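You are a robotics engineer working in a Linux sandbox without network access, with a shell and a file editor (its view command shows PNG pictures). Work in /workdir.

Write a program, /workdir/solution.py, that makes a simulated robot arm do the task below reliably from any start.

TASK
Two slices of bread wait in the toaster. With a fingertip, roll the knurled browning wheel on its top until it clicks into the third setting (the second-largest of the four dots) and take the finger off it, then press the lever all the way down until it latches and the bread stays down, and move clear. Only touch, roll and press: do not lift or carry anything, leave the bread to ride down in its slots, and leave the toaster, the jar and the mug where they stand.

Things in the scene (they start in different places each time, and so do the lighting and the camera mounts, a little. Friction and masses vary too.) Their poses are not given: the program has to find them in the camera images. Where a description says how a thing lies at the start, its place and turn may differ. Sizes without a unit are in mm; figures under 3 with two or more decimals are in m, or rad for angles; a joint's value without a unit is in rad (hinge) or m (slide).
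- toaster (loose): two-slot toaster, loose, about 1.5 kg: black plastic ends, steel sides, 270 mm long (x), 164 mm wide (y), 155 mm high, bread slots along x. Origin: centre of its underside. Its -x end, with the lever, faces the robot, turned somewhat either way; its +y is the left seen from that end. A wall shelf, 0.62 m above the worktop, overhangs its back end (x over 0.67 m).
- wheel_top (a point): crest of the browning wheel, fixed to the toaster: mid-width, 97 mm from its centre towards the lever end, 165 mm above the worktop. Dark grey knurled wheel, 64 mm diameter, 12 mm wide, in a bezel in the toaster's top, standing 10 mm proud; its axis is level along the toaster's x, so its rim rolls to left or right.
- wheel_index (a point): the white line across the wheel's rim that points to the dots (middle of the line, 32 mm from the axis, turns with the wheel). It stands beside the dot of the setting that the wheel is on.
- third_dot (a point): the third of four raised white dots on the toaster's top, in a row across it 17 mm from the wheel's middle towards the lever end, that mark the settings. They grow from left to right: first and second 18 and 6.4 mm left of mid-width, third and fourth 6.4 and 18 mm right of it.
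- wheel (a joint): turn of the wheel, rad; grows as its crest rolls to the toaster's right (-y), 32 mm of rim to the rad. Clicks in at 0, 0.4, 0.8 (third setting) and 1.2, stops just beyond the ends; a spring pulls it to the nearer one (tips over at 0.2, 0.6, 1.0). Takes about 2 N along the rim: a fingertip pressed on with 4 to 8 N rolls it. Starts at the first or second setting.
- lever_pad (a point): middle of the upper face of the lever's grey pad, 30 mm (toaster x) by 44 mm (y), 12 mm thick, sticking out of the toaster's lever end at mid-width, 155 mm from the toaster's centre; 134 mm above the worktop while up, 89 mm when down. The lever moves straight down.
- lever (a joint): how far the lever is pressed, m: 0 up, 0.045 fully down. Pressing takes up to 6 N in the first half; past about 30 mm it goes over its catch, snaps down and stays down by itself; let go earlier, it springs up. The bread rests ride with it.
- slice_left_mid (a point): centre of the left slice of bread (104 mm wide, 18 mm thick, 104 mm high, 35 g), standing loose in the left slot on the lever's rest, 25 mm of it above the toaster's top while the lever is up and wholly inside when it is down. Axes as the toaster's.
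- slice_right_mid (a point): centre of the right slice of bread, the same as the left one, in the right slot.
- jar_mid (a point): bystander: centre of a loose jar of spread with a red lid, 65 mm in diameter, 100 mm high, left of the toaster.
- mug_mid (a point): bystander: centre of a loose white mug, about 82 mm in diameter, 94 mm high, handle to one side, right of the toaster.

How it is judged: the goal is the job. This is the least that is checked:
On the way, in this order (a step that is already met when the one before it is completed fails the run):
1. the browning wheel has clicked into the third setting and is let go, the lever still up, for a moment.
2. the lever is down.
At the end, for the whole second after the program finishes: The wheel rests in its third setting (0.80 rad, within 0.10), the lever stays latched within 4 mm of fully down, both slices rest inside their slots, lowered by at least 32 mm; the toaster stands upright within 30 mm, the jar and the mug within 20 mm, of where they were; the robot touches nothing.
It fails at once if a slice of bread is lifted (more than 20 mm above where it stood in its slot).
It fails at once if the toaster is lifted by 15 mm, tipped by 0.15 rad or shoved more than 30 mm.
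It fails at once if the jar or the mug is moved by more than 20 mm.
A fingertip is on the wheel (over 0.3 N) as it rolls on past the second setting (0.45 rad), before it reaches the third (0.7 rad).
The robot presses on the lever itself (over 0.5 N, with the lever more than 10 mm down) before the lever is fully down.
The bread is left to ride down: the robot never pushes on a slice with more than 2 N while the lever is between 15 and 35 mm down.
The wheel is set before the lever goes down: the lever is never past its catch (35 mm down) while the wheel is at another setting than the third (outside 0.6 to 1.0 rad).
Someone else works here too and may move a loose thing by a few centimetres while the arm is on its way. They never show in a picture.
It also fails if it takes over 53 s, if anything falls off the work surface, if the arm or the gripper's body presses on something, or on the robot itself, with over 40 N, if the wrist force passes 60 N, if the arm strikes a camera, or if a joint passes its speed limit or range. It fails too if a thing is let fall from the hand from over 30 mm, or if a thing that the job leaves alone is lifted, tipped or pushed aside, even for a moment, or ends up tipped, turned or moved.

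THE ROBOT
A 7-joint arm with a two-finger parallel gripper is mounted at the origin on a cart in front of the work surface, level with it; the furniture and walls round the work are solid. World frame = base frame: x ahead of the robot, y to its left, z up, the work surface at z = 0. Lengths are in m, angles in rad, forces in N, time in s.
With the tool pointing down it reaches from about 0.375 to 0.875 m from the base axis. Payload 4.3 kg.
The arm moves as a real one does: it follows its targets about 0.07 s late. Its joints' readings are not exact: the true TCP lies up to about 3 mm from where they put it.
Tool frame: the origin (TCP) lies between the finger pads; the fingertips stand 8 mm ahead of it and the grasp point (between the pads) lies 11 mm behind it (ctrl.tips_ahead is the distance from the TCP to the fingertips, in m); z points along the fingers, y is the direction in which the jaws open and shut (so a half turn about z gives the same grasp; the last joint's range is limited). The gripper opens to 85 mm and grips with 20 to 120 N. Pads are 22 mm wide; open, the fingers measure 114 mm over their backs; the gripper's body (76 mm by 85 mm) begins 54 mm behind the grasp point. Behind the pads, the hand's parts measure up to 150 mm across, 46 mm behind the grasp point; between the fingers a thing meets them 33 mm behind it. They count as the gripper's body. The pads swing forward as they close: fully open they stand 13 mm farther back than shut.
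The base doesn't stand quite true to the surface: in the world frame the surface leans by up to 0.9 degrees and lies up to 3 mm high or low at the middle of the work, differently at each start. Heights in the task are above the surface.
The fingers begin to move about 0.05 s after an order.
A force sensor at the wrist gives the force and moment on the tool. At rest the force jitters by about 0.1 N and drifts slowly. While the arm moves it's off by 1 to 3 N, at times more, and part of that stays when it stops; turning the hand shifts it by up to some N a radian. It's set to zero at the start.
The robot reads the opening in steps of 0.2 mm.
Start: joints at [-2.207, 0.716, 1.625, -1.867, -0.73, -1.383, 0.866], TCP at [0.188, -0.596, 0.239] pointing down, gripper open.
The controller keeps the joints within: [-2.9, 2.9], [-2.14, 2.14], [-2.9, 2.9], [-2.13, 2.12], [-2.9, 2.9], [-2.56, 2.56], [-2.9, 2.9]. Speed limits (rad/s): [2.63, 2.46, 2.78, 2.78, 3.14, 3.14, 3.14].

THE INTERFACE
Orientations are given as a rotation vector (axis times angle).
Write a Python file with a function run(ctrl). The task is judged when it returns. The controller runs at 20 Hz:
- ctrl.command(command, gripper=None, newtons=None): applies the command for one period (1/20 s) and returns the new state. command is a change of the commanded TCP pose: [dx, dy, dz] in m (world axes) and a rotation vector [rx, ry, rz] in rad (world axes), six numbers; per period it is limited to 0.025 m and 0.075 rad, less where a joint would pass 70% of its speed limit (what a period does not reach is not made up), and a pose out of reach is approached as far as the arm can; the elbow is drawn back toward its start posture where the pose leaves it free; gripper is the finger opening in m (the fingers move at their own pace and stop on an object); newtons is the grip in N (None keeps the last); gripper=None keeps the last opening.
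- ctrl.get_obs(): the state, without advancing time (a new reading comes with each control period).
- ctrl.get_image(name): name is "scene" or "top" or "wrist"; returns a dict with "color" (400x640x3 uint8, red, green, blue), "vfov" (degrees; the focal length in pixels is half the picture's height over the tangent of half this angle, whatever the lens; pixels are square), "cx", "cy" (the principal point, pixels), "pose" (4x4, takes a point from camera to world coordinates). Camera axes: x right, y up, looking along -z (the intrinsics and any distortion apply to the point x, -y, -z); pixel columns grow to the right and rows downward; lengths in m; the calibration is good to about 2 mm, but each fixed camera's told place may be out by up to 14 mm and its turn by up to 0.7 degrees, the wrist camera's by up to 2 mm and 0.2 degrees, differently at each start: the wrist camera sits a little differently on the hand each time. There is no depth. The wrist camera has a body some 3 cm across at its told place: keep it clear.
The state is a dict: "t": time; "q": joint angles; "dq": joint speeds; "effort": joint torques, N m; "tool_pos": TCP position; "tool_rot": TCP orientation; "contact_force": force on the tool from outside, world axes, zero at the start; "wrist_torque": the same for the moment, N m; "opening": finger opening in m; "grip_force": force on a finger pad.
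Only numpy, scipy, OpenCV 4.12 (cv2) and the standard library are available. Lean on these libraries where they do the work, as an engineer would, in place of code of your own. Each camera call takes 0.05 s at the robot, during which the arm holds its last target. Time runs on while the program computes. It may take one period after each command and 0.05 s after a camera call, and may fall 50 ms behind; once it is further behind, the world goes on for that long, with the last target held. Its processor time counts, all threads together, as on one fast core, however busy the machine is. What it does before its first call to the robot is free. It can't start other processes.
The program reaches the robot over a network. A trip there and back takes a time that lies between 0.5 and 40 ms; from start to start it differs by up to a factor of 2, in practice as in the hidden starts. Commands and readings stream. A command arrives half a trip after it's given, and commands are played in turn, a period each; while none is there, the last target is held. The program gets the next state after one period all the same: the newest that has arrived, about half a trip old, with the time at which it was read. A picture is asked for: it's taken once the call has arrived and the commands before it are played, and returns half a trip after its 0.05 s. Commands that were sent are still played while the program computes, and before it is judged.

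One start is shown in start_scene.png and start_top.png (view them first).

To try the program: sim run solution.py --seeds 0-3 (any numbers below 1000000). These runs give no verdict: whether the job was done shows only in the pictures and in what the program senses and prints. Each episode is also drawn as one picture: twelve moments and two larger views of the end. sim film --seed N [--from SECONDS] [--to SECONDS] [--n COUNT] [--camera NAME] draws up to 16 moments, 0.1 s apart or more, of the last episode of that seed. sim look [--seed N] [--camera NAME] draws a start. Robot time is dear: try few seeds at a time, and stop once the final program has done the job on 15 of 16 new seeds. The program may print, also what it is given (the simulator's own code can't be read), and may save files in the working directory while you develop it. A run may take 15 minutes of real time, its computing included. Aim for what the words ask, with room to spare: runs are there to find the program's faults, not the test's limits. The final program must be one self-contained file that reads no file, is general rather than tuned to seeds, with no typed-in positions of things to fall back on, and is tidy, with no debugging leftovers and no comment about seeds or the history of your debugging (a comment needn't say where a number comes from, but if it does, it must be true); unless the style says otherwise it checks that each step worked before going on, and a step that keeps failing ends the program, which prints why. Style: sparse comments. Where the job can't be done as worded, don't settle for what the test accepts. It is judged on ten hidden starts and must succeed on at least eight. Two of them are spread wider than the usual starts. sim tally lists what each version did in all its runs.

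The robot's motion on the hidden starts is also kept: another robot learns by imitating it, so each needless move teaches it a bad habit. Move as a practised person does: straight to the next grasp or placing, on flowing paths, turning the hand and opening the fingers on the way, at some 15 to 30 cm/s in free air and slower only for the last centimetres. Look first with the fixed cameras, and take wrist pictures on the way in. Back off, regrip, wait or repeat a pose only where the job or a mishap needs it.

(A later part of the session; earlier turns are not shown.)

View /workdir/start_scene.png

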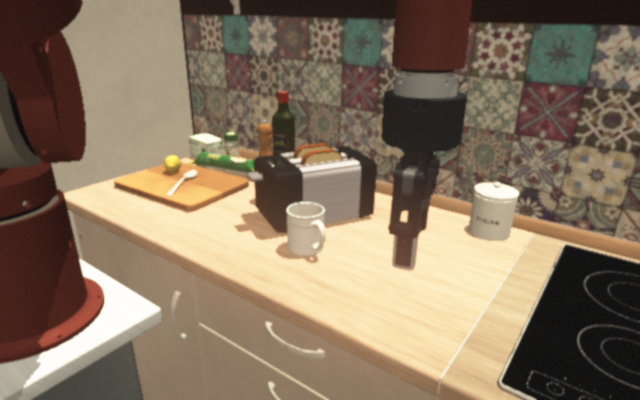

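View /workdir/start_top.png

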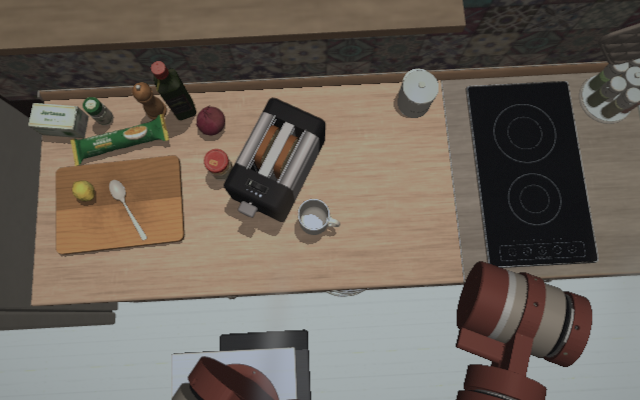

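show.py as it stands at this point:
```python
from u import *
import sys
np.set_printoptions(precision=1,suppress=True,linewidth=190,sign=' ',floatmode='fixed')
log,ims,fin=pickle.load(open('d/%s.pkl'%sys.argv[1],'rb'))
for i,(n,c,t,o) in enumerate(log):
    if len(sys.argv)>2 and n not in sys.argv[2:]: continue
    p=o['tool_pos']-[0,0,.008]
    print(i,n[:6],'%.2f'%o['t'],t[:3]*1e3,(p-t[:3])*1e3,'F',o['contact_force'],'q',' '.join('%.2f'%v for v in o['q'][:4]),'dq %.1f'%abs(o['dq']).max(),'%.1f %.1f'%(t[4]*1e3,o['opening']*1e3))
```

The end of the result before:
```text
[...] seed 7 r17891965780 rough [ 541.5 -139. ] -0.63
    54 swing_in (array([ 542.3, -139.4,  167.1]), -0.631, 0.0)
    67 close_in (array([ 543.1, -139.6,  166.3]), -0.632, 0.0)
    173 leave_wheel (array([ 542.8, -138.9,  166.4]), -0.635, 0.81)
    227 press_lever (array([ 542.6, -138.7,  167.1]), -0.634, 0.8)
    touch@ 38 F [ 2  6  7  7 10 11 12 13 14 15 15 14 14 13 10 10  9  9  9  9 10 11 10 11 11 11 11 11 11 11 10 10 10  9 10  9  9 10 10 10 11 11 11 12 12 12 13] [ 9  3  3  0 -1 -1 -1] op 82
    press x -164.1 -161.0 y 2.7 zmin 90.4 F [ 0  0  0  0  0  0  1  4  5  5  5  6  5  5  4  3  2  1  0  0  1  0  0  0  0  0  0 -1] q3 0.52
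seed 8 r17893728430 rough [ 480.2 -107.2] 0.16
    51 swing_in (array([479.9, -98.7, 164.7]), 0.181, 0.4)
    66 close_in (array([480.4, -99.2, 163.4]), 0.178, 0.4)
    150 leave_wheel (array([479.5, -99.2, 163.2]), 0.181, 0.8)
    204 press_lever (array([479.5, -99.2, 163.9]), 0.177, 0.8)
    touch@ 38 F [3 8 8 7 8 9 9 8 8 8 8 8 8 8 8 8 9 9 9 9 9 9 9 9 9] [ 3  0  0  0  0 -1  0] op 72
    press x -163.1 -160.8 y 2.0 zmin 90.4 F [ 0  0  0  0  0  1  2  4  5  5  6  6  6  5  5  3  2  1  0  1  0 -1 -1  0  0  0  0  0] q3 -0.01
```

View /workdir/d/m.png

```bash
cd /workdir; python3 show.py r17891965780 | sed -n '1,185p' | cut -c1-135; python3 show.py r17893728430 | sed -n '100,205p'| cut -c1-135
```

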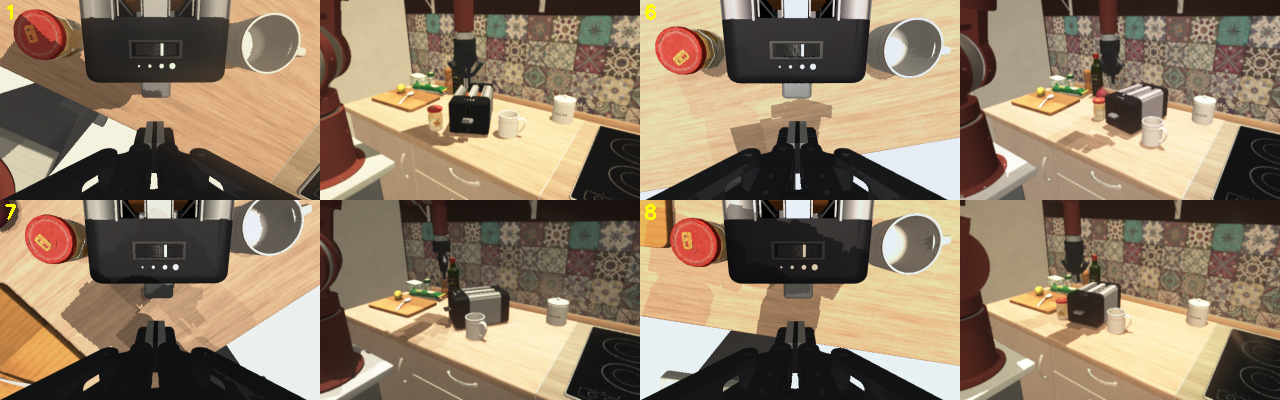

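```text
0 swing_ 0.12 [ 187.8 -595.7  231.0] [-0.3 -0.3 -0.1] F [-0.0  0.0 -0.1] q -2.21 0.72 1.62 -1.87 dq 0.0 85.4 85.5
1 swing_ 0.17 [ 188.8 -594.7  231.1] [-1.3 -1.3 -0.2] F [-0.0 -0.1 -0.0] q -2.21 0.72 1.62 -1.87 dq 0.0 85.3 85.3
2 swing_ 0.23 [ 190.4 -593.2  231.4] [-2.9 -2.8 -0.5] F [ 0.1  0.0 -0.0] q -2.21 0.72 1.62 -1.87 dq 0.0 85.1 85.0
3 swing_ 0.28 [ 192.6 -591.0  231.8] [-5.1 -5.0 -0.8] F [-0.3 -0.2 -0.1] q -2.21 0.72 1.62 -1.87 dq 0.0 84.8 85.0
4 swing_ 0.33 [ 195.5 -588.3  232.2] [-7.3 -7.4 -0.9] F [-0.1 -0.8 -0.4] q -2.21 0.72 1.63 -1.87 dq 0.0 84.5 84.8
5 swing_ 0.38 [ 198.8 -585.0  232.8] [-9.4 -9.2 -1.0] F [-0.5 -0.6 -0.4] q -2.21 0.71 1.63 -1.87 dq 0.1 84.1 84.6
6 swing_ 0.42 [ 202.7 -581.2  233.4] [-10.5 -10.1  -1.1] F [-0.6 -0.9 -0.3] q -2.21 0.71 1.63 -1.88 dq 0.1 83.6 84.4
7 swing_ 0.47 [ 207.1 -576.9  234.1] [-10.9 -10.4  -1.3] F [-0.8  0.0 -0.4] q -2.20 0.71 1.64 -1.88 dq 0.2 83.1 83.8
8 swing_ 0.53 [ 212.0 -572.1  234.9] [-11.2 -10.6  -1.5] F [-0.3 -0.6 -0.1] q -2.20 0.70 1.65 -1.89 dq 0.2 82.5 83.4
9 swing_ 0.57 [ 217.4 -566.8  235.8] [-11.6 -10.9  -1.5] F [-0.6 -0.4  0.1] q -2.20 0.70 1.65 -1.90 dq 0.2 81.8 82.7
10 swing_ 0.62 [ 223.2 -561.0  236.7] [-12.1 -11.5  -1.4] F [-0.4 -0.3 -1.0] q -2.19 0.69 1.66 -1.91 dq 0.2 81.1 82.1
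11 swing_ 0.68 [ 229.4 -554.9  237.7] [-12.6 -12.2  -1.4] F [-0.8  0.1 -0.7] q -2.19 0.68 1.67 -1.92 dq 0.2 80.4 81.5
12 swing_ 0.72 [ 235.9 -548.3  238.7] [-13.1 -13.1  -1.4] F [-1.1 -0.2 -0.3] q -2.18 0.68 1.67 -1.92 dq 0.2 79.6 80.9
13 swing_ 0.78 [ 242.9 -541.3  239.8] [-13.6 -13.9  -1.4] F [-0.3 -0.5 -0.4] q -2.18 0.67 1.68 -1.93 dq 0.2 78.7 80.0
14 swing_ 0.82 [ 250.2 -533.9  240.9] [-14.2 -14.6  -1.5] F [ 0.0 -0.2  0.2] q -2.17 0.67 1.69 -1.94 dq 0.2 77.8 79.2
15 swing_ 0.88 [ 257.8 -526.2  242.1] [-14.8 -15.3  -1.6] F [-0.3  0.2 -0.6] q -2.17 0.66 1.70 -1.95 dq 0.2 76.9 78.3
16 swing_ 0.93 [ 265.7 -518.1  243.2] [-15.4 -16.0  -1.8] F [-0.2 -0.5 -0.1] q -2.16 0.65 1.71 -1.96 dq 0.2 76.0 77.5
17 swing_ 0.97 [ 273.8 -509.7  244.4] [-16.0 -16.6  -1.9] F [-0.3 -0.8 -0.1] q -2.15 0.65 1.72 -1.97 dq 0.2 75.0 76.4
18 swing_ 1.02 [ 282.2 -501.0  245.7] [-16.5 -17.1  -2.0] F [-0.7 -1.1 -0.2] q -2.15 0.64 1.73 -1.98 dq 0.2 74.0 75.6
19 swing_ 1.07 [ 290.9 -492.0  246.9] [-17.0 -17.7  -2.1] F [-0.8 -0.4 -0.9] q -2.14 0.63 1.74 -1.99 dq 0.2 72.9 74.6
20 swing_ 1.12 [ 299.7 -482.8  248.2] [-17.4 -18.2  -2.1] F [ 0.4 -0.1 -0.9] q -2.13 0.63 1.75 -2.00 dq 0.2 71.9 73.5
21 swing_ 1.18 [ 308.6 -473.3  249.4] [-17.7 -18.7  -2.1] F [-0.1 -0.3 -0.2] q -2.12 0.62 1.76 -2.00 dq 0.2 70.8 72.5
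22 swing_ 1.23 [ 317.8 -463.6  250.7] [-18.0 -19.2  -2.1] F [ 0.8  0.3 -0.6] q -2.10 0.61 1.77 -2.01 dq 0.2 69.7 71.4
23 swing_ 1.27 [ 327.0 -453.7  251.9] [-18.3 -19.6  -2.0] F [ 0.4  0.2 -0.0] q -2.09 0.61 1.78 -2.02 dq 0.3 68.6 70.4
24 swing_ 1.32 [ 336.3 -443.6  253.2] [-18.5 -20.0  -2.0] F [-0.7 -0.2  0.5] q -2.08 0.60 1.79 -2.02 dq 0.3 67.5 69.3
25 swing_ 1.38 [ 345.8 -433.4  254.4] [-18.6 -20.3  -2.0] F [-0.6 -0.7 -0.6] q -2.06 0.59 1.80 -2.03 dq 0.3 66.4 68.0
26 swing_ 1.43 [ 355.2 -423.0  255.6] [-18.7 -20.6  -1.9] F [ 0.3 -1.0 -1.0] q -2.05 0.59 1.81 -2.04 dq 0.3 65.2 67.0
27 swing_ 1.48 [ 364.7 -412.4  256.7] [-18.8 -20.8  -1.9] F [ 0.1  0.5  0.0] q -2.03 0.58 1.82 -2.04 dq 0.3 64.1 65.9
28 swing_ 1.52 [ 374.2 -401.8  257.9] [-18.8 -21.0  -1.8] F [-0.4 -0.3  0.5] q -2.01 0.57 1.83 -2.04 dq 0.4 63.0 64.7
29 swing_ 1.57 [ 383.6 -391.0  259.0] [-18.8 -21.2  -1.7] F [-0.1 -1.4  0.0] q -1.99 0.57 1.83 -2.05 dq 0.4 61.9 63.6
30 swing_ 1.62 [ 393.0 -380.2  260.0] [-18.8 -21.3  -1.6] F [-0.6 -0.1 -0.1] q -1.97 0.57 1.84 -2.05 dq 0.4 60.8 62.6
31 swing_ 1.68 [ 402.3 -369.4  261.0] [-18.7 -21.4  -1.5] F [-1.3 -1.3  0.3] q -1.95 0.56 1.85 -2.05 dq 0.4 59.7 61.3
32 swing_ 1.73 [ 411.6 -358.5  262.0] [-18.5 -21.4  -1.4] F [-0.7 -1.0  0.9] q -1.93 0.56 1.85 -2.05 dq 0.5 58.6 60.3
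33 swing_ 1.77 [ 420.7 -347.6  262.9] [-18.3 -21.4  -1.3] F [ 0.3 -1.6  0.7] q -1.91 0.55 1.85 -2.05 dq 0.5 57.5 59.2
34 swing_ 1.82 [ 429.6 -336.7  263.7] [-18.3 -21.3  -1.3] F [-0.4 -0.9  0.5] q -1.88 0.55 1.85 -2.05 dq 0.5 56.5 58.2
35 swing_ 1.88 [ 438.4 -325.9  264.5] [-18.3 -21.0  -1.6] F [-0.4 -0.4 -0.8] q -1.86 0.55 1.86 -2.05 dq 0.5 55.5 57.1
36 swing_ 1.93 [ 447.0 -315.0  265.1] [-18.4 -20.5  -2.0] F [ 0.3  0.4 -1.1] q -1.83 0.55 1.86 -2.05 dq 0.5 54.5 56.1
37 swing_ 1.98 [ 455.4 -304.3  265.7] [-18.3 -19.7  -2.4] F [ 1.1  0.3 -0.7] q -1.81 0.55 1.86 -2.05 dq 0.5 53.6 55.0
38 swing_ 2.02 [ 463.5 -293.6  266.2] [-17.9 -18.6  -2.6] F [ 0.8 -0.3 -0.5] q -1.78 0.55 1.86 -2.05 dq 0.5 52.6 54.2
39 swing_ 2.08 [ 471.4 -283.1  266.7] [-17.0 -17.4  -2.5] F [ 0.8 -0.1 -0.2] q -1.75 0.54 1.85 -2.05 dq 0.5 51.8 53.1
40 swing_ 2.12 [ 478.9 -272.6  267.0] [-15.8 -16.5  -2.1] F [ 0.6 -0.5 -0.6] q -1.73 0.54 1.85 -2.05 dq 0.5 50.9 52.3
41 swing_ 2.17 [ 486.2 -262.3  267.2] [-14.6 -15.7  -1.6] F [-0.2 -0.2 -0.6] q -1.70 0.54 1.85 -2.04 dq 0.5 50.1 51.5
42 swing_ 2.23 [ 493.1 -252.2  267.3] [-13.7 -15.1  -1.1] F [-0.3 -0.5 -0.1] q -1.67 0.54 1.85 -2.04 dq 0.5 49.4 50.6
43 swing_ 2.27 [ 499.6 -242.2  267.3] [-13.3 -14.5  -0.7] F [-0.6  0.6  0.2] q -1.64 0.54 1.84 -2.03 dq 0.5 48.6 49.8
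44 swing_ 2.33 [ 505.8 -232.5  267.2] [-13.0 -13.8  -0.2] F [-0.2  0.5 -0.1] q -1.62 0.54 1.83 -2.03 dq 0.5 48.0 49.1
45 swing_ 2.38 [ 511.5 -222.9  267.0] [-12.6 -12.9   0.2] F [ 0.1  1.0 -0.6] q -1.59 0.55 1.83 -2.02 dq 0.5 47.4 48.3
46 swing_ 2.42 [ 516.8 -213.7  266.6] [-11.8 -12.3   0.6] F [-0.2  0.8  0.1] q -1.57 0.55 1.82 -2.02 dq 0.5 46.9 47.7
47 swing_ 2.48 [ 521.6 -204.6  266.1] [-10.8 -11.8   1.0] F [ 0.1  0.3  0.5] q -1.54 0.55 1.82 -2.02 dq 0.5 46.4 47.2
48 swing_ 2.52 [ 526.0 -195.9  265.5] [ -9.7 -11.2   1.4] F [-0.1  0.0  0.1] q -1.52 0.55 1.81 -2.01 dq 0.5 46.0 46.6
49 swing_ 2.58 [ 529.8 -187.4  264.7] [ -8.7 -10.5   1.7] F [-0.6 -0.2  0.5] q -1.49 0.55 1.81 -2.01 dq 0.4 45.6 46.2
50 swing_ 2.62 [ 533.1 -179.2  263.8] [-7.9 -9.8  1.9] F [ 0.0 -0.5  0.5] q -1.47 0.55 1.80 -2.01 dq 0.4 45.4 45.8
51 swing_ 2.67 [ 535.8 -171.4  262.7] [-7.2 -9.3  2.2] F [-0.3  0.1  0.6] q -1.45 0.55 1.80 -2.01 dq 0.4 45.2 45.6
52 swing_ 2.73 [ 538.0 -164.0  261.4] [-6.6 -8.8  2.6] F [ 0.8 -0.5 -0.2] q -1.43 0.55 1.79 -2.01 dq 0.4 45.0 45.4
53 swing_ 2.77 [ 539.5 -156.9  260.0] [-5.8 -8.6  3.1] F [ 0.3 -0.0 -0.1] q -1.42 0.55 1.79 -2.01 dq 0.3 45.0 45.2
54 close_ 2.92 [ 541.0 -149.8  258.2] [-0.1  0.6  3.4] F [ 0.1  1.4 -0.1] q -1.38 0.55 1.78 -2.01 dq 0.0 45.0 44.9
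55 close_ 2.98 [ 542.4 -142.8  255.6] [-1.3 -6.8  5.8] F [-0.8 -0.6 -0.0] q -1.38 0.55 1.78 -2.01 dq 0.2 44.8 44.9
56 close_ 3.02 [ 543.8 -136.0  252.5] [ -2.0 -13.0   8.3] F [-0.6 -1.2  0.4] q -1.38 0.55 1.77 -2.01 dq 0.2 44.6 44.9
57 close_ 3.08 [ 545.1 -129.4  248.8] [ -1.8 -16.4  10.3] F [ 0.2 -1.1 -0.1] q -1.37 0.55 1.77 -2.01 dq 0.3 44.3 44.7
58 close_ 3.12 [ 546.3 -123.3  244.8] [ -1.6 -17.3  11.2] F [ 0.1 -1.0  0.2] q -1.36 0.55 1.76 -2.02 dq 0.3 44.0 44.5
59 close_ 3.17 [ 547.5 -117.5  240.4] [ -1.8 -16.6  11.4] F [ 0.5 -0.5  0.3] q -1.34 0.56 1.75 -2.02 dq 0.4 43.7 44.3
60 close_ 3.23 [ 548.7 -112.4  235.8] [ -2.2 -14.9  11.4] F [-0.4 -0.1  0.3] q -1.32 0.56 1.75 -2.03 dq 0.4 43.4 43.9
61 close_ 3.27 [ 549.8 -107.8  231.2] [ -2.5 -12.9  11.2] F [ 0.2 -0.5 -0.2] q -1.31 0.56 1.74 -2.04 dq 0.4 43.0 43.5
62 close_ 3.33 [ 550.9 -104.1  226.5] [ -2.6 -10.7  11.1] F [-0.4  0.3  0.1] q -1.29 0.57 1.73 -2.04 dq 0.3 42.7 43.3
63 close_ 3.38 [ 552.0 -101.1  222.0] [-2.4 -8.5 10.9] F [-0.0  0.3  0.8] q -1.27 0.57 1.72 -2.05 dq 0.3 42.5 42.8
64 close_ 3.42 [553.0 -99.1 217.7] [-2.1 -6.3 10.4] F [-0.5  0.6  0.8] q -1.26 0.58 1.71 -2.05 dq 0.3 42.3 42.6
65 close_ 3.48 [554.0 -98.1 213.8] [-1.9 -4.1  9.6] F [-0.3  0.7 -0.3] q -1.24 0.59 1.70 -2.06 dq 0.2 42.1 42.4
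66 close_ 3.52 [555.0 -98.3 210.3] [-1.9 -1.9  8.5] F [-0.1  0.7  0.3] q -1.23 0.59 1.69 -2.06 dq 0.2 42.1 42.2
67 roll_w 3.67 [556.2 -98.7 206.8] [-1.5 -1.1  2.0] F [-0.1  0.0 -1.0] q -1.22 0.61 1.66 -2.07 dq 0.1 42.1 42.0
68 roll_w 3.72 [557.4 -99.5 203.4] [-3.0 -0.4  4.5] F [-0.3  0.1 -0.2] q -1.22 0.61 1.66 -2.07 dq 0.0 42.1 42.0
69 roll_w 3.77 [ 558.8 -100.8  200.1] [-3.7  0.6  7.2] F [-0.6  0.5  0.4] q -1.21 0.62 1.66 -2.07 dq 0.1 42.1 42.0
70 roll_w 3.82 [ 560.2 -102.2  196.9] [-3.0  1.2  8.9] F [-0.4  0.7  0.5] q -1.21 0.62 1.66 -2.07 dq 0.2 42.1 42.0
71 roll_w 3.87 [ 561.5 -103.9  193.8] [-2.0  1.1  9.4] F [-0.3  0.5  0.6] q -1.21 0.62 1.65 -2.07 dq 0.2 42.1 42.0
72 roll_w 3.92 [ 562.7 -105.5  190.9] [-1.7  0.6  8.7] F [-0.2 -0.4  0.6] q -1.20 0.63 1.64 -2.07 dq 0.2 42.1 42.0
73 roll_w 3.97 [ 563.6 -107.2  188.0] [-2.2  0.3  7.2] F [ 0.0 -0.2 -0.0] q -1.20 0.64 1.63 -2.07 dq 0.2 42.1 42.0
74 roll_w 4.02 [ 564.2 -108.6  185.4] [-2.9  0.2  5.5] F [ 0.2  0.1 -0.2] q -1.19 0.65 1.62 -2.07 dq 0.2 42.1 42.0
75 roll_w 4.07 [ 564.5 -109.8  182.9] [-3.0  0.4  4.1] F [-0.1  0.4 -0.8] q -1.19 0.66 1.61 -2.07 dq 0.2 42.1 42.0
76 roll_w 4.12 [ 564.3 -110.7  180.5] [-2.2  0.5  3.3] F [-0.8 -0.7 -0.5] q -1.18 0.66 1.60 -2.07 dq 0.1 42.1 42.0
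77 roll_w 4.17 [ 564.1 -111.5  178.3] [-0.9  0.8  3.3] F [-0.6 -0.4 -0.2] q -1.18 0.67 1.60 -2.07 dq 0.1 42.1 42.0
78 roll_w 4.22 [ 563.8 -112.1  176.3] [ 0.9  1.1  3.8] F [-0.3 -0.3 -0.3] q -1.18 0.67 1.60 -2.07 dq 0.1 42.1 42.0
79 roll_w 4.27 [ 563.5 -112.7  174.6] [ 2.6  1.1  4.6] F [ 0.1  0.2 -0.0] q -1.18 0.68 1.59 -2.07 dq 0.1 42.1 42.0
80 roll_w 4.32 [ 563.2 -113.1  173.0] [ 3.5  0.7  5.0] F [-0.2 -0.1  0.3] q -1.18 0.68 1.59 -2.07 dq 0.1 42.1 42.0
81 roll_w 4.37 [ 562.9 -113.5  171.7] [ 3.4  0.1  4.9] F [ 0.5  0.1  0.2] q -1.18 0.68 1.59 -2.07 dq 0.1 42.1 42.0
82 roll_w 4.42 [ 562.6 -113.8  170.6] [ 2.5 -0.5  4.4] F [ 0.3 -0.4  0.3] q -1.18 0.68 1.59 -2.08 dq 0.1 42.1 42.0
83 roll_w 4.47 [ 562.4 -114.0  169.6] [ 1.4 -0.8  3.6] F [ 0.2  0.2 -0.4] q -1.18 0.68 1.58 -2.08 dq 0.1 42.1 42.0
84 roll_w 4.52 [ 562.1 -114.2  168.8] [ 0.4 -1.0  3.0] F [-0.5 -0.0  0.1] q -1.18 0.68 1.58 -2.08 dq 0.1 42.1 42.0
85 roll_w 4.57 [ 561.9 -114.3  168.2] [-0.1 -1.0  2.4] F [-0.3  0.2  0.3] q -1.18 0.68 1.58 -2.09 dq 0.0 42.1 42.0
86 roll_w 4.62 [ 561.7 -114.4  167.7] [-0.3 -0.9  2.0] F [-0.4  0.2 -0.2] q -1.18 0.68 1.58 -2.09 dq 0.0 42.1 42.0
87 roll_w 4.67 [ 561.6 -114.4  167.3] [-0.2 -0.7  1.7] F [-0.3  0.0 -0.1] q -1.18 0.68 1.57 -2.09 dq 0.0 42.1 42.0
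88 roll_w 4.72 [ 561.5 -114.5  167.0] [ 0.0 -0.5  1.5] F [-0.1  0.2  0.1] q -1.18 0.68 1.57 -2.09 dq 0.0 42.1 42.0
89 roll_w 4.77 [ 561.4 -114.6  166.8] [ 0.1 -0.3  1.3] F [-0.3  0.4  0.2] q -1.18 0.68 1.57 -2.09 dq 0.0 42.1 42.0
90 roll_w 4.82 [ 561.4 -114.6  166.6] [ 0.1 -0.2  1.2] F [-0.4  0.1  0.3] q -1.18 0.68 1.57 -2.09 dq 0.0 42.1 42.0
91 roll_w 4.87 [ 561.4 -114.7  166.4] [ 0.0 -0.1  1.2] F [-0.2  0.3  0.2] q -1.18 0.68 1.57 -2.09 dq 0.0 42.1 42.0
92 roll_w 4.92 [ 561.3 -114.7  166.2] [-0.0 -0.2  1.2] F [-0.3 -0.1  0.2] q -1.18 0.68 1.57 -2.09 dq 0.0 42.1 42.0
93 roll_w 4.97 [ 561.3 -114.8  166.0] [-0.0 -0.2  1.2] F [-0.2 -0.0  0.2] q -1.18 0.68 1.57 -2.09 dq 0.0 42.1 42.0
94 roll_w 5.02 [ 561.2 -114.8  165.8] [-0.1 -0.2  1.2] F [-0.1  0.0  0.4] q -1.18 0.68 1.57 -2.09 dq 0.0 42.1 42.0
95 roll_w 5.07 [ 561.2 -114.9  165.6] [-0.1 -0.3  1.2] F [-0.3 -0.0  0.0] q -1.18 0.68 1.57 -2.09 dq 0.0 42.1 42.0
96 roll_w 5.12 [ 561.2 -114.9  165.4] [-0.1 -0.3  1.1] F [-0.2  0.2  0.3] q -1.17 0.68 1.57 -2.09 dq 0.0 42.1 42.0
97 roll_w 5.17 [ 561.1 -115.0  165.2] [-0.1 -0.3  1.1] F [-0.2  0.0  0.1] q -1.17 0.68 1.57 -2.09 dq 0.0 42.1 42.0
98 roll_w 5.22 [ 561.1 -115.1  165.0] [-0.2 -0.3  1.1] F [-0.3  0.0  0.2] q -1.17 0.68 1.57 -2.09 dq 0.0 42.1 42.0
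99 roll_w 5.27 [ 561.0 -115.1  164.8] [-0.2 -0.3  1.0] F [-0.1  0.1  0.3] q -1.17 0.68 1.57 -2.09 dq 0.0 42.1 42.0
100 roll_w 5.32 [ 561.0 -115.2  164.6] [-0.2 -0.3  1.0] F [-0.3 -0.1  0.1] q -1.17 0.68 1.57 -2.09 dq 0.0 42.1 42.0
101 roll_w 5.37 [ 561.0 -115.2  164.4] [-0.2 -0.2  1.0] F [-0.3  0.0  0.1] q -1.17 0.68 1.57 -2.09 dq 0.0 42.1 42.0
102 roll_w 5.42 [ 560.9 -115.3  164.2] [-0.2 -0.2  1.0] F [-0.1  0.2  0.1] q -1.17 0.68 1.57 -2.09 dq 0.0 42.1 42.0
103 roll_w 5.47 [ 560.9 -115.3  164.0] [-0.2 -0.2  1.0] F [-0.0  0.3  0.0] q -1.17 0.68 1.57 -2.09 dq 0.0 42.1 42.0
104 roll_w 5.52 [ 560.8 -115.4  163.8] [-0.2 -0.2  1.0] F [-0.1  0.2  0.2] q -1.17 0.68 1.57 -2.09 dq 0.0 42.1 42.0
105 roll_w 5.57 [ 560.8 -115.5  163.6] [-0.2 -0.2  1.0] F [-0.1  0.7  2.3] q -1.17 0.68 1.56 -2.09 dq 0.0 42.1 42.0
106 roll_w 5.62 [ 560.7 -115.5  163.4] [-0.1 -0.2  1.1] F [-0.4  1.2  6.0] q -1.17 0.68 1.56 -2.09 dq 0.0 43.9 42.0
107 roll_w 5.67 [ 560.7 -115.6  163.2] [-0.0 -0.1  1.2] F [ 0.3  3.1  7.4] q -1.17 0.68 1.56 -2.09 dq 0.0 44.7 42.6
108 roll_w 5.72 [ 560.7 -115.6  163.0] [ 0.1 -0.0  1.3] F [-0.0  3.2  7.3] q -1.17 0.68 1.56 -2.09 dq 0.0 45.3 44.1
109 roll_w 5.77 [ 560.6 -115.7  162.8] [ 0.2  0.1  1.3] F [-0.2  3.4  9.7] q -1.17 0.68 1.56 -2.09 dq 0.0 46.4 44.9
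110 roll_w 5.82 [ 560.6 -115.8  162.6] [ 0.3  0.2  1.4] F [-0.1  4.6 11.6] q -1.17 0.68 1.56 -2.09 dq 0.0 47.8 45.8
111 roll_w 5.87 [ 560.5 -115.8  162.3] [ 0.4  0.2  1.5] F [  0.1   5.4  12.5] q -1.17 0.68 1.56 -2.09 dq 0.0 49.0 46.8
112 roll_w 5.92 [ 560.5 -115.9  162.1] [ 0.4  0.3  1.5] F [-0.2  5.7 13.0] q -1.17 0.68 1.56 -2.09 dq 0.0 50.2 48.3
113 roll_w 5.97 [ 560.4 -115.9  161.9] [ 0.4  0.3  1.6] F [-0.3  5.8 14.5] q -1.17 0.68 1.56 -2.09 dq 0.0 51.8 49.6
114 roll_w 6.02 [ 560.4 -116.0  161.6] [ 0.4  0.3  1.6] F [-0.5  5.7 15.4] q -1.17 0.68 1.56 -2.09 dq 0.0 53.3 50.8
115 roll_w 6.07 [ 560.3 -116.1  161.4] [ 0.4  0.3  1.6] F [-1.1  5.4 14.7] q -1.17 0.68 1.56 -2.09 dq 0.0 54.7 52.3
116 roll_w 6.12 [ 560.3 -116.2  161.1] [ 0.3  0.2  1.6] F [-1.5  4.2 14.1] q -1.17 0.68 1.56 -2.10 dq 0.0 56.1 53.8
117 roll_w 6.17 [ 560.2 -116.2  160.9] [ 0.2  0.1  1.6] F [-1.8  3.7 13.9] q -1.17 0.68 1.56 -2.10 dq 0.0 57.7 55.2
118 roll_w 6.22 [ 560.2 -116.3  160.6] [ 0.0 -0.1  1.5] F [-2.3  3.0 13.2] q -1.17 0.68 1.56 -2.10 dq 0.0 59.1 56.7
119 roll_w 6.27 [ 560.1 -116.4  160.4] [-0.1 -0.2  1.5] F [-2.2  1.9 10.3] q -1.17 0.68 1.56 -2.10 dq 0.0 60.3 58.2
120 roll_w 6.32 [ 560.1 -116.4  160.1] [-0.2 -0.3  1.4] F [-2.1  1.4  9.7] q -1.17 0.68 1.56 -2.10 dq 0.0 61.3 59.6
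121 roll_w 6.37 [ 560.0 -116.5  159.8] [-0.2 -0.4  1.4] F [-2.1  1.4  9.5] q -1.17 0.68 1.56 -2.10 dq 0.0 62.3 60.7
122 roll_w 6.42 [ 559.9 -116.6  159.5] [-0.2 -0.4  1.4] F [-2.2  1.4  9.2] q -1.17 0.68 1.55 -2.10 dq 0.0 63.2 61.7
123 roll_w 6.47 [ 559.9 -116.7  159.3] [-0.2 -0.4  1.4] F [-2.1  1.3  8.9] q -1.17 0.68 1.55 -2.10 dq 0.0 64.0 62.6
124 roll_w 6.52 [ 559.8 -116.8  159.0] [-0.2 -0.3  1.4] F [-2.0  1.4  9.2] q -1.17 0.68 1.55 -2.10 dq 0.0 64.6 63.4
125 roll_w 6.57 [ 559.8 -116.9  158.7] [-0.1 -0.3  1.4] F [-2.2  1.6  9.8] q -1.17 0.68 1.55 -2.10 dq 0.0 65.4 64.3
126 roll_w 6.62 [ 559.7 -116.9  158.4] [-0.1 -0.2  1.4] F [-2.1  1.7 10.8] q -1.17 0.68 1.55 -2.10 dq 0.0 66.2 64.9
127 roll_w 6.67 [ 559.6 -117.0  158.1] [-0.1 -0.2  1.5] F [-1.9  2.2 10.5] q -1.17 0.68 1.55 -2.10 dq 0.0 66.9 65.7
128 roll_w 6.72 [ 559.6 -117.1  157.8] [-0.0 -0.2  1.5] F [-2.0  2.2 10.9] q -1.17 0.68 1.55 -2.10 dq 0.0 67.6 66.6
129 roll_w 6.77 [ 559.5 -117.2  157.4] [-0.0 -0.2  1.5] F [-2.1  2.3 11.2] q -1.17 0.68 1.55 -2.10 dq 0.0 68.5 67.2
< truncated lines 131-161 >
...[ 2.2  1.2 -7.6] F [-0.6  0.4 -0.7] q -1.18 0.65 1.55 -2.10 dq 0.2 77.8 81.9
161 leave_ 8.37 [ 548.2 -115.8  177.3] [ 5.6  0.6 -5.1] F [ 0.9  0.3 -1.0] q -1.18 0.64 1.56 -2.10 dq 0.2 72.7 80.6
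162 leave_ 8.42 [ 544.2 -115.3  179.4] [ 8.1 -0.7 -3.0] F [-0.1  0.8 -0.3] q -1.19 0.63 1.57 -2.10 dq 0.3 66.1 77.5
163 leave_ 8.47 [ 539.7 -115.0  181.0] [11.0 -1.5 -0.8] F [ 0.1 -0.2 -0.2] q -1.20 0.61 1.57 -2.10 dq 0.4 58.4 72.5
164 leave_ 8.52 [ 534.8 -114.6  182.3] [14.3 -0.5  1.1] F [ 0.2 -0.1  0.4] q -1.20 0.59 1.56 -2.11 dq 0.5 50.0 66.2
165 leave_ 8.57 [ 529.7 -114.2  183.1] [ 16.5   0.9   2.1] F [ 0.5  0.5  0.3] q -1.20 0.56 1.54 -2.11 dq 0.7 41.2 59.2
166 leave_ 8.62 [ 524.6 -113.7  183.6] [ 16.9   1.1   2.3] F [ 0.3  1.0  0.4] q -1.19 0.52 1.50 -2.11 dq 1.1 32.4 51.9
167 leave_ 8.67 [ 519.5 -113.2  183.7] [15.7 -0.8  2.5] F [ 0.6  0.8 -0.2] q -1.16 0.48 1.43 -2.12 dq 1.4 24.0 44.3
168 leave_ 8.72 [ 514.6 -112.5  183.4] [13.5 -4.8  3.8] F [ 0.1 -0.1 -1.1] q -1.12 0.43 1.36 -2.12 dq 1.6 16.3 36.5
169 leave_ 8.77 [ 510.1 -111.7  182.7] [11.1 -9.4  6.0] F [-0.4 -1.2  0.1] q -1.08 0.39 1.28 -2.12 dq 1.6 9.7 29.0
170 leave_ 8.82 [ 506.1 -110.8  181.6] [  9.0 -12.5   8.3] F [-0.7 -0.6  0.6] q -1.04 0.36 1.20 -2.12 dq 1.4 4.6 21.6
171 leave_ 8.87 [ 502.8 -109.6  180.2] [  7.7 -13.4  10.0] F [-0.2 -0.6  0.3] q -0.99 0.34 1.14 -2.12 dq 1.2 1.2 14.1
172 leave_ 8.92 [ 500.3 -108.3  178.3] [  6.7 -12.0  10.7] F [-0.3 -0.8  0.3] q -0.95 0.33 1.08 -2.12 dq 1.0 -0.0 6.5
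173 press_ 9.06 [ 498.0 -106.9  176.4] [ 2.4 -3.7  5.0] F [-0.6  0.6 -0.7] q -0.86 0.33 0.97 -2.12 dq 0.3 -0.0 0.0
174 press_ 9.11 [ 496.0 -105.5  174.4] [ 4.0 -3.5  5.8] F [-0.5 -0.8 -0.6] q -0.86 0.33 0.97 -2.12 dq 0.2 -0.0 0.0
175 press_ 9.16 [ 494.3 -104.2  172.1] [ 6.6 -1.1  6.5] F [ 1.1  0.0 -0.0] q -0.85 0.33 0.96 -2.12 dq 0.3 -0.0 0.0
176 press_ 9.21 [ 492.9 -102.9  169.6] [ 8.3  1.6  6.6] F [ 0.8  0.8 -0.5] q -0.83 0.33 0.94 -2.12 dq 0.5 -0.0 0.0
177 press_ 9.26 [ 491.8 -101.9  166.9] [ 7.9  2.3  6.5] F [ 0.5  0.7 -0.8] q -0.81 0.34 0.91 -2.12 dq 0.7 -0.0 0.0
178 press_ 9.31 [ 491.1 -101.1  164.0] [ 5.9  1.0  6.6] F [-0.0  0.2 -0.4] q -0.78 0.34 0.88 -2.12 dq 0.7 -0.0 0.0
179 press_ 9.36 [ 490.6 -100.5  160.9] [ 3.6 -0.7  7.1] F [-0.5 -0.0 -0.1] q -0.76 0.34 0.84 -2.12 dq 0.7 -0.0 0.0
180 press_ 9.41 [ 490.4 -100.3  157.5] [ 1.9 -1.6  7.8] F [-0.7  0.1  0.2] q -0.73 0.34 0.81 -2.12 dq 0.6 0.0 0.0
181 press_ 9.46 [ 490.4 -100.3  154.1] [ 1.0 -1.5  8.3] F [-0.5 -0.4 -0.1] q -0.71 0.34 0.78 -2.12 dq 0.5 0.0 0.0
182 press_ 9.51 [ 490.4 -100.3  150.8] [ 0.6 -0.5  8.4] F [-0.1 -0.2  0.2] q -0.70 0.35 0.76 -2.12 dq 0.4 0.0 0.0
183 press_ 9.56 [ 490.4 -100.3  147.8] [ 0.6  0.9  7.9] F [ 0.1  0.5  0.3] q -0.68 0.36 0.75 -2.12 dq 0.3 0.0 0.0
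184 press_ 9.61 [ 490.4 -100.3  144.8] [ 0.6  2.3  7.2] F [-0.5  0.9  0.2] q -0.67 0.36 0.73 -2.12 dq 0.3 0.0 0.0
99 roll_w 5.23 [475.1 -69.5 160.4] [ 1.2 -0.3  0.5] F [ 0.9  0.2  0.0] q -0.51 0.32 0.60 -2.12 dq 0.0 51.0 51.0
100 roll_w 5.28 [475.1 -69.6 160.2] [ 1.2 -0.3  0.5] F [ 0.9  0.4 -0.0] q -0.51 0.32 0.59 -2.12 dq 0.0 51.0 51.0
101 roll_w 5.33 [475.1 -69.7 160.0] [ 1.2 -0.3  0.5] F [ 0.7  0.2  0.1] q -0.51 0.32 0.59 -2.12 dq 0.0 51.0 51.0
102 roll_w 5.38 [475.2 -69.7 159.8] [ 1.2 -0.3  0.5] F [ 0.6  0.1  0.0] q -0.51 0.32 0.59 -2.12 dq 0.0 51.0 51.0
103 roll_w 5.43 [475.2 -69.8 159.6] [ 1.2 -0.3  0.5] F [ 0.6  0.1  0.3] q -0.51 0.32 0.59 -2.12 dq 0.0 51.0 51.0
104 roll_w 5.48 [475.2 -69.9 159.4] [ 1.2 -0.3  0.5] F [ 0.5  0.2  3.1] q -0.51 0.33 0.59 -2.12 dq 0.0 51.0 51.0
105 roll_w 5.53 [475.2 -69.9 159.2] [ 1.3 -0.3  0.6] F [ 0.1  0.5  8.5] q -0.51 0.33 0.59 -2.12 dq 0.0 52.3 51.0
106 roll_w 5.58 [475.2 -70.0 159.0] [ 1.3 -0.4  0.6] F [ 0.2  0.7  8.2] q -0.51 0.33 0.59 -2.12 dq 0.0 53.2 51.9
107 roll_w 5.63 [475.2 -70.1 158.8] [ 1.3 -0.4  0.7] F [-0.1  0.9  7.3] q -0.51 0.33 0.59 -2.12 dq 0.0 53.9 52.9
108 roll_w 5.68 [475.2 -70.1 158.6] [ 1.3 -0.3  0.7] F [-0.3  1.2  8.4] q -0.51 0.33 0.59 -2.12 dq 0.0 54.8 53.8
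109 roll_w 5.73 [475.2 -70.2 158.4] [ 1.3 -0.3  0.8] F [-0.5  1.6  9.3] q -0.51 0.33 0.59 -2.12 dq 0.0 55.9 54.6
110 roll_w 5.78 [475.3 -70.3 158.1] [ 1.3 -0.3  0.8] F [-0.5  1.7  8.8] q -0.51 0.33 0.59 -2.12 dq 0.0 57.0 55.7
111 roll_w 5.83 [475.3 -70.4 157.9] [ 1.3 -0.3  0.8] F [-0.4  1.7  8.0] q -0.51 0.33 0.59 -2.12 dq 0.0 58.1 56.7
112 roll_w 5.88 [475.3 -70.5 157.7] [ 1.3 -0.3  0.8] F [-0.7  1.4  8.1] q -0.51 0.33 0.59 -2.12 dq 0.0 59.0 57.8
113 roll_w 5.93 [475.3 -70.5 157.4] [ 1.3 -0.3  0.8] F [-0.5  1.2  8.5] q -0.51 0.33 0.59 -2.12 dq 0.0 60.0 58.8
114 roll_w 5.98 [475.3 -70.6 157.2] [ 1.3 -0.3  0.8] F [-0.2  0.7  8.4] q -0.51 0.33 0.58 -2.12 dq 0.0 60.9 59.6
115 roll_w 6.03 [475.3 -70.7 156.9] [ 1.3 -0.3  0.8] F [-0.2  0.4  7.7] q -0.51 0.33 0.58 -2.12 dq 0.0 61.7 60.7
116 roll_w 6.08 [475.3 -70.8 156.7] [ 1.3 -0.4  0.8] F [-0.2 -0.1  8.0] q -0.51 0.33 0.58 -2.12 dq 0.0 62.5 61.5
117 roll_w 6.13 [475.4 -70.9 156.4] [ 1.3 -0.4  0.8] F [ 0.2 -0.7  8.2] q -0.51 0.33 0.58 -2.12 dq 0.0 63.3 62.4
118 roll_w 6.18 [475.4 -71.0 156.2] [ 1.3 -0.5  0.9] F [ 0.4 -1.2  8.0] q -0.50 0.33 0.58 -2.12 dq 0.0 64.1 63.0
119 roll_w 6.23 [475.4 -71.1 155.9] [ 1.3 -0.5  0.9] F [ 0.5 -1.4  8.1] q -0.50 0.33 0.58 -2.12 dq 0.0 64.7 63.8
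120 roll_w 6.28 [475.4 -71.2 155.6] [ 1.3 -0.6  0.9] F [ 0.4 -2.1  8.7] q -0.50 0.33 0.58 -2.12 dq 0.0 65.5 64.5
121 roll_w 6.33 [475.4 -71.3 155.3] [ 1.3 -0.6  0.9] F [ 1.0 -2.0  8.8] q -0.50 0.33 0.58 -2.12 dq 0.0 66.1 65.3
122 roll_w 6.38 [475.4 -71.4 155.0] [ 1.3 -0.7  0.9] F [ 0.8 -2.4  9.2] q -0.50 0.33 0.58 -2.12 dq 0.0 66.9 65.9
123 roll_w 6.43 [475.5 -71.5 154.8] [ 1.4 -0.7  1.0] F [ 0.8 -2.6  9.2] q -0.50 0.33 0.58 -2.12 dq 0.0 67.6 66.6
124 roll_w 6.48 [475.5 -71.6 154.5] [ 1.4 -0.7  1.0] F [ 0.9 -2.8  8.9] q -0.50 0.33 0.58 -2.12 dq 0.0 68.2 67.4
125 roll_w 6.53 [475.5 -71.7 154.2] [ 1.4 -0.7  1.0] F [ 0.6 -2.9  9.6] q -0.50 0.34 0.57 -2.12 dq 0.0 68.9 68.0
126 roll_w 6.58 [475.5 -71.8 153.9] [ 1.3 -0.7  1.0] F [ 0.8 -2.5  9.2] q -0.50 0.34 0.57 -2.12 dq 0.0 69.6 68.7
127 roll_w 6.63 [475.5 -71.9 153.5] [ 1.4 -0.7  1.0] F [ 0.7 -2.5  9.1] q -0.50 0.34 0.57 -2.12 dq 0.0 70.2 69.5
128 roll_w 6.68 [475.5 -71.9 154.0] [ 1.4 -0.8  0.2] F [ 0.6 -2.3  9.5] q -0.50 0.34 0.57 -2.12 dq 0.0 72.2 70.1
129 leave_ 6.73 [475.5 -71.9 155.0] [ 1.3 -0.9 -1.0] F [ 1.1  0.1  3.2] q -0.50 0.34 0.57 -2.12 dq 0.0 72.2 71.4
130 leave_ 6.78 [475.5 -71.9 156.7] [ 1.4 -0.9 -2.8] F [ 0.9  0.3  0.3] q -0.50 0.34 0.57 -2.12 dq 0.0 72.2 72.2
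131 leave_ 6.83 [475.3 -71.9 159.1] [ 1.6 -0.9 -5.0] F [ 0.6  0.2 -0.3] q -0.50 0.34 0.57 -2.12 dq 0.0 72.2 72.2
132 leave_ 6.88 [475.0 -72.0 161.9] [ 2.2 -0.8 -7.2] F [ 1.1  0.1 -0.4] q -0.50 0.34 0.57 -2.12 dq 0.1 72.2 72.2
133 leave_ 6.93 [474.4 -72.1 165.1] [ 1.9 -0.5 -8.8] F [ 1.2  0.4 -0.3] q -0.50 0.33 0.57 -2.12 dq 0.2 72.2 72.2
134 leave_ 6.98 [473.7 -72.2 168.5] [ 1.3  0.2 -9.4] F [ 0.7 -0.0 -0.7] q -0.50 0.33 0.57 -2.12 dq 0.2 72.2 72.2
135 leave_ 7.03 [472.6 -72.4 172.0] [ 1.6  1.0 -9.1] F [ 0.9  0.8 -0.4] q -0.50 0.32 0.58 -2.11 dq 0.2 72.2 72.2
136 leave_ 7.08 [471.0 -73.1 175.2] [ 2.9  2.0 -7.9] F [ 1.1  0.4 -0.6] q -0.51 0.31 0.58 -2.11 dq 0.2 71.2 72.2
137 leave_ 7.13 [468.9 -74.6 177.9] [ 4.9  3.3 -5.9] F [ 1.2  0.7  0.1] q -0.51 0.30 0.58 -2.11 dq 0.2 68.2 71.4
138 leave_ 7.18 [466.3 -76.9 179.9] [ 6.7  4.7 -3.7] F [ 1.3  0.5  0.2] q -0.51 0.29 0.58 -2.11 dq 0.2 63.7 69.7
139 leave_ 7.23 [463.3 -79.7 181.5] [ 8.5  6.3 -1.6] F [ 0.7  0.3 -0.4] q -0.52 0.28 0.58 -2.11 dq 0.2 57.9 66.8
140 leave_ 7.28 [460.0 -82.9 182.6] [ 10.3   8.0   0.2] F [ 1.5  0.7 -0.5] q -0.52 0.28 0.58 -2.11 dq 0.3 51.2 62.4
141 leave_ 7.33 [456.4 -86.4 183.2] [ 11.6   8.7   1.6] F [ 1.8  1.0 -0.5] q -0.52 0.27 0.57 -2.11 dq 0.3 43.8 56.7
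142 leave_ 7.38 [452.6 -90.1 183.4] [ 12.1   7.6   2.5] F [ 1.0  0.7 -0.8] q -0.52 0.27 0.55 -2.11 dq 0.4 36.1 50.2
143 leave_ 7.43 [448.7 -93.8 183.2] [ 11.9   5.8   3.1] F [ 0.5  0.2 -0.4] q -0.51 0.26 0.53 -2.11 dq 0.4 28.4 43.1
144 leave_ 7.48 [444.9 -97.4 182.6] [ 11.1   4.1   3.6] F [ 0.9  0.5  0.8] q -0.51 0.26 0.51 -2.11 dq 0.5 21.1 35.5
145 leave_ 7.53 [ 441.1 -100.7  181.7] [ 9.7  2.7  4.0] F [ 0.9  0.1  1.0] q -0.50 0.26 0.48 -2.11 dq 0.5 14.3 28.1
146 leave_ 7.58 [ 437.5 -103.6  180.5] [ 8.4  1.5  4.4] F [ 0.7  0.0  0.2] q -0.49 0.26 0.46 -2.11 dq 0.6 8.5 20.6
147 leave_ 7.63 [ 434.1 -106.0  179.1] [ 7.9  0.4  5.1] F [ 0.6  0.3 -0.6] q -0.47 0.26 0.43 -2.11 dq 0.6 4.0 13.4
148 leave_ 7.68 [ 431.0 -107.7  177.4] [ 7.7 -0.7  5.9] F [ 0.7 -0.2  0.1] q -0.46 0.26 0.40 -2.11 dq 0.6 1.1 7.4
149 leave_ 7.73 [ 428.3 -108.6  175.4] [ 7.1 -1.9  6.5] F [ 0.8  0.2  0.4] q -0.44 0.27 0.37 -2.11 dq 0.6 0.0 2.7
150 press_ 7.87 [ 425.7 -109.4  173.5] [ 2.4 -3.8  4.1] F [ 0.3  0.1  0.1] q -0.40 0.27 0.31 -2.11 dq 0.2 0.0 0.0
151 press_ 7.92 [ 423.3 -110.0  171.3] [ 3.9 -2.6  5.0] F [ 0.6 -0.8  0.1] q -0.39 0.28 0.30 -2.11 dq 0.2 0.0 0.0
152 press_ 7.97 [ 421.1 -110.4  168.9] [ 6.0  0.1  5.7] F [ 1.1  0.3  0.5] q -0.38 0.28 0.29 -2.11 dq 0.3 0.0 0.0
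153 press_ 8.02 [ 419.2 -110.7  166.4] [ 7.3  2.3  6.0] F [ 1.3  1.1  0.5] q -0.36 0.28 0.27 -2.12 dq 0.4 0.0 0.0
154 press_ 8.07 [ 417.7 -110.8  163.7] [ 6.9  3.0  6.3] F [ 1.3  1.0 -0.1] q -0.34 0.29 0.25 -2.12 dq 0.6 0.0 0.0
155 press_ 8.12 [ 416.6 -110.9  160.7] [ 5.3  2.1  6.6] F [ 0.3  0.8  0.3] q -0.32 0.30 0.22 -2.12 dq 0.6 0.0 0.0
156 press_ 8.17 [ 415.8 -110.9  157.6] [ 3.3  0.6  7.0] F [ 0.2 -0.2  0.6] q -0.30 0.30 0.19 -2.12 dq 0.5 0.0 0.0
157 press_ 8.22 [ 415.6 -110.9  154.2] [ 1.6 -0.5  7.4] F [ 0.1 -0.6  0.5] q -0.29 0.31 0.17 -2.12 dq 0.4 0.0 0.0
158 press_ 8.27 [ 415.6 -110.9  150.8] [ 0.6 -0.9  7.6] F [ 0.6 -0.1  0.3] q -0.27 0.32 0.15 -2.12 dq 0.3 0.0 0.0
159 press_ 8.32 [ 415.6 -110.9  147.5] [ 0.4 -0.6  7.4] F [ 0.7  0.3  0.6] q -0.26 0.33 0.14 -2.12 dq 0.2 0.0 0.0
160 press_ 8.37 [ 415.6 -110.9  144.4] [ 0.8  0.2  6.6] F [ 0.7  0.4 -0.3] q -0.25 0.34 0.13 -2.12 dq 0.2 0.0 0.0
161 press_ 8.42 [ 415.6 -110.9  141.5] [ 1.0  1.2  5.5] F [ 1.0  0.5 -0.1] q -0.24 0.35 0.12 -2.12 dq 0.2 0.0 0.0
162 press_ 8.47 [ 415.6 -110.9  138.8] [ 0.8  2.0  4.2] F [ 1.4  0.6 -0.4] q -0.23 0.36 0.11 -2.12 dq 0.2 0.0 0.0
163 press_ 8.52 [ 415.6 -110.9  136.2] [ 0.1  2.4  3.1] F [ 0.6  0.5 -0.2] q -0.23 0.36 0.10 -2.12 dq 0.2 0.0 0.0
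164 press_ 8.57 [ 415.6 -110.9  133.7] [-0.6  2.3  2.3] F [ 0.5  0.2 -0.4] q -0.22 0.37 0.09 -2.12 dq 0.2 0.0 0.0
165 press_ 8.62 [ 415.6 -110.9  131.2] [-1.1  1.8  2.0] F [ 0.8  0.3  0.5] q -0.21 0.38 0.08 -2.12 dq 0.2 0.0 0.0
166 press_ 8.67 [ 415.6 -110.9  128.7] [-1.3  1.2  2.1] F [ 1.2  2.1  2.0] q -0.21 0.38 0.08 -2.12 dq 0.2 0.0 -0.0
167 press_ 8.72 [ 415.6 -110.9  126.2] [-1.2  0.8  2.4] F [ 0.3  2.9  3.6] q -0.20 0.39 0.07 -2.12 dq 0.2 0.0 -0.0
168 press_ 8.77 [ 415.6 -110.9  123.7] [-1.1  0.6  2.7] F [-1.2  3.3  4.6] q -0.19 0.40 0.06 -2.12 dq 0.1 0.0 -0.0
169 press_ 8.82 [ 415.6 -110.9  121.2] [-1.1  0.6  3.0] F [-2.8  3.0  4.9] q -0.19 0.40 0.05 -2.12 dq 0.1 0.0 -0.0
170 press_ 8.87 [ 415.6 -110.9  118.7] [-1.1  0.6  3.1] F [-3.5  1.5  5.6] q -0.18 0.41 0.05 -2.12 dq 0.1 0.0 -0.0
171 press_ 8.92 [ 415.6 -110.9  116.2] [-1.1  0.7  3.1] F [-3.8  0.5  6.0] q -0.18 0.41 0.04 -2.12 dq 0.1 0.0 -0.0
172 press_ 8.97 [ 415.6 -110.9  113.7] [-1.2  0.7  3.1] F [-3.8  0.2  5.8] q -0.17 0.42 0.04 -2.12 dq 0.1 0.0 -0.0
173 press_ 9.02 [ 415.6 -110.9  111.2] [-1.1  0.7  3.0] F [-3.9  0.3  5.4] q -0.17 0.43 0.03 -2.12 dq 0.1 0.0 -0.0
174 press_ 9.07 [ 415.6 -110.9  108.7] [-1.0  0.7  2.9] F [-3.1  0.4  4.6] q -0.17 0.43 0.03 -2.12 dq 0.1 0.0 -0.0
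175 press_ 9.12 [ 415.6 -110.9  106.2] [-0.8  0.6  2.9] F [-2.0 -0.2  3.4] q -0.16 0.44 0.02 -2.12 dq 0.1 0.0 -0.0
176 press_ 9.17 [ 415.6 -110.9  103.7] [-0.5  0.6  2.8] F [-1.1  0.1  2.2] q -0.16 0.45 0.02 -2.12 dq 0.1 0.0 -0.0
177 press_ 9.22 [ 415.6 -110.9  101.2] [-0.2  0.7  2.8] F [ 0.1  0.1  0.6] q -0.15 0.45 0.01 -2.12 dq 0.1 0.0 -0.0
178 press_ 9.27 [ 415.6 -110.9   98.7] [-0.1  0.7  2.7] F [ 0.6  0.6  0.0] q -0.15 0.46 0.01 -2.12 dq 0.1 0.0 0.0
179 press_ 9.32 [ 415.6 -110.9   96.5] [-0.1  0.7  2.3] F [ 1.1  0.2  0.6] q -0.15 0.47 0.00 -2.12 dq 0.1 0.0 0.0
180 press_ 9.37 [ 415.6 -110.9   94.8] [-0.2  0.7  1.5] F [ 1.1  0.2  0.3] q -0.14 0.47 -0.00 -2.12 dq 0.1 0.0 0.0
181 press_ 9.42 [ 415.6 -110.9   93.4] [-0.4  0.6  0.6] F [ 0.8  0.2 -0.6] q -0.14 0.48 -0.01 -2.12 dq 0.1 0.0 0.0
182 press_ 9.47 [ 415.6 -110.9   92.4] [-0.6  0.6 -0.3] F [ 0.7  0.3 -0.5] q -0.14 0.48 -0.01 -2.12 dq 0.1 0.0 0.0
183 press_ 9.52 [ 415.6 -110.9   91.7] [-0.8  0.5 -1.0] F [ 0.5  0.5 -0.2] q -0.14 0.49 -0.01 -2.12 dq 0.1 0.0 0.0
184 press_ 9.57 [ 415.6 -110.9   91.9] [-0.8  0.6 -2.2] F [ 0.9  0.5  0.1] q -0.14 0.49 -0.01 -2.12 dq 0.0 0.0 0.0
185 press_ 9.62 [ 415.6 -110.9   94.0] [-0.7  0.7 -4.6] F [ 1.1  0.1 -0.1] q -0.14 0.49 -0.01 -2.12 dq 0.0 0.0 0.0
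186 press_ 9.67 [ 415.6 -110.9   97.7] [-0.7  0.7 -8.3] F [ 0.8  0.0 -0.4] q -0.14 0.49 -0.01 -2.12 dq 0.0 0.0 0.0
187 press_ 9.72 [ 415.6 -110.9  102.9] [ -0.5   0.7 -12.4] F [ 1.2 -0.0 -0.1] q -0.14 0.49 -0.01 -2.12 dq 0.1 0.0 0.0
188 press_ 9.77 [ 415.6 -110.9  109.3] [ -2.2   1.0 -16.3] F [ 1.9  0.3 -0.4] q -0.14 0.48 -0.01 -2.12 dq 0.3 0.0 0.0
189 press_ 9.82 [ 415.6 -110.9  116.8] [ -5.2   1.5 -19.2] F [ 0.7  0.1 -1.0] q -0.14 0.47 -0.01 -2.12 dq 0.4 0.0 0.0
190 press_ 9.87 [ 415.6 -110.9  125.1] [ -6.8   1.8 -20.8] F [ 0.1  0.1 -0.4] q -0.14 0.46 -0.01 -2.12 dq 0.4 0.0 0.0
191 press_ 9.92 [ 415.6 -110.9  134.1] [ -6.4   1.7 -21.5] F [ 0.5  0.8 -0.6] q -0.14 0.44 -0.01 -2.11 dq 0.4 0.0 0.0
192 press_ 9.97 [ 415.6 -110.9  143.4] [ -4.7   1.4 -21.7] F [ 0.9 -0.1 -0.1] q -0.14 0.42 -0.01 -2.11 dq 0.4 0.0 0.0
193 press_ 10.02 [ 415.6 -110.9  153.1] [ -2.9   1.1 -21.5] F [ 1.0  0.1  0.0] q -0.14 0.40 -0.01 -2.10 dq 0.5 0.0 0.0
194 press_ 10.07 [ 415.6 -110.9  162.7] [ -1.5   0.9 -21.1] F [ 1.0  0.1  0.2] q -0.14 0.38 -0.01 -2.09 dq 0.5 0.0 0.0
195 press_ 10.12 [ 415.6 -110.9  172.2] [ -0.4   0.9 -20.5] F [ 0.8  0.7 -0.0] q -0.14 0.37 -0.01 -2.08 dq 0.5 0.0 0.0
196 press_ 10.17 [ 415.6 -110.9  181.3] [  0.3   1.1 -19.7] F [ 0.6  0.5  0.2] q -0.14 0.35 -0.01 -2.07 dq 0.5 0.0 0.0
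197 press_ 10.22 [ 415.6 -110.9  189.9] [  0.6   1.2 -18.6] F [ 1.0  0.2 -0.0] q -0.13 0.33 -0.01 -2.06 dq 0.5 0.0 0.0
198 press_ 10.27 [ 415.6 -110.9  197.7] [  0.8   1.4 -17.2] F [ 1.2  1.0  0.1] q -0.13 0.32 -0.01 -2.05 dq 0.5 0.0 0.0
199 press_ 10.32 [ 415.6 -110.9  204.5] [  0.9   1.5 -15.3] F [ 1.4  0.7 -0.1] q -0.13 0.30 -0.01 -2.04 dq 0.5 0.0 0.0
200 press_ 10.37 [ 415.6 -110.9  210.2] [  1.1   1.4 -12.9] F [ 1.4  0.4 -0.0] q -0.13 0.29 -0.01 -2.03 dq 0.4 0.0 0.0
201 press_ 10.42 [ 415.6 -110.9  214.5] [  1.3   1.1 -10.2] F [ 1.0  1.2  0.1] q -0.13 0.28 -0.01 -2.02 dq 0.3 0.0 0.0
202 press_ 10.47 [ 415.6 -110.9  217.2] [ 1.6  0.9 -7.0] F [ 0.7  0.7 -0.1] q -0.13 0.27 -0.01 -2.01 dq 0.3 0.0 0.0
203 press_ 10.52 [ 415.6 -110.9  218.2] [ 1.9  0.6 -3.4] F [ 0.7  0.4  0.5] q -0.13 0.27 -0.01 -2.00 dq 0.2 0.0 0.0
```

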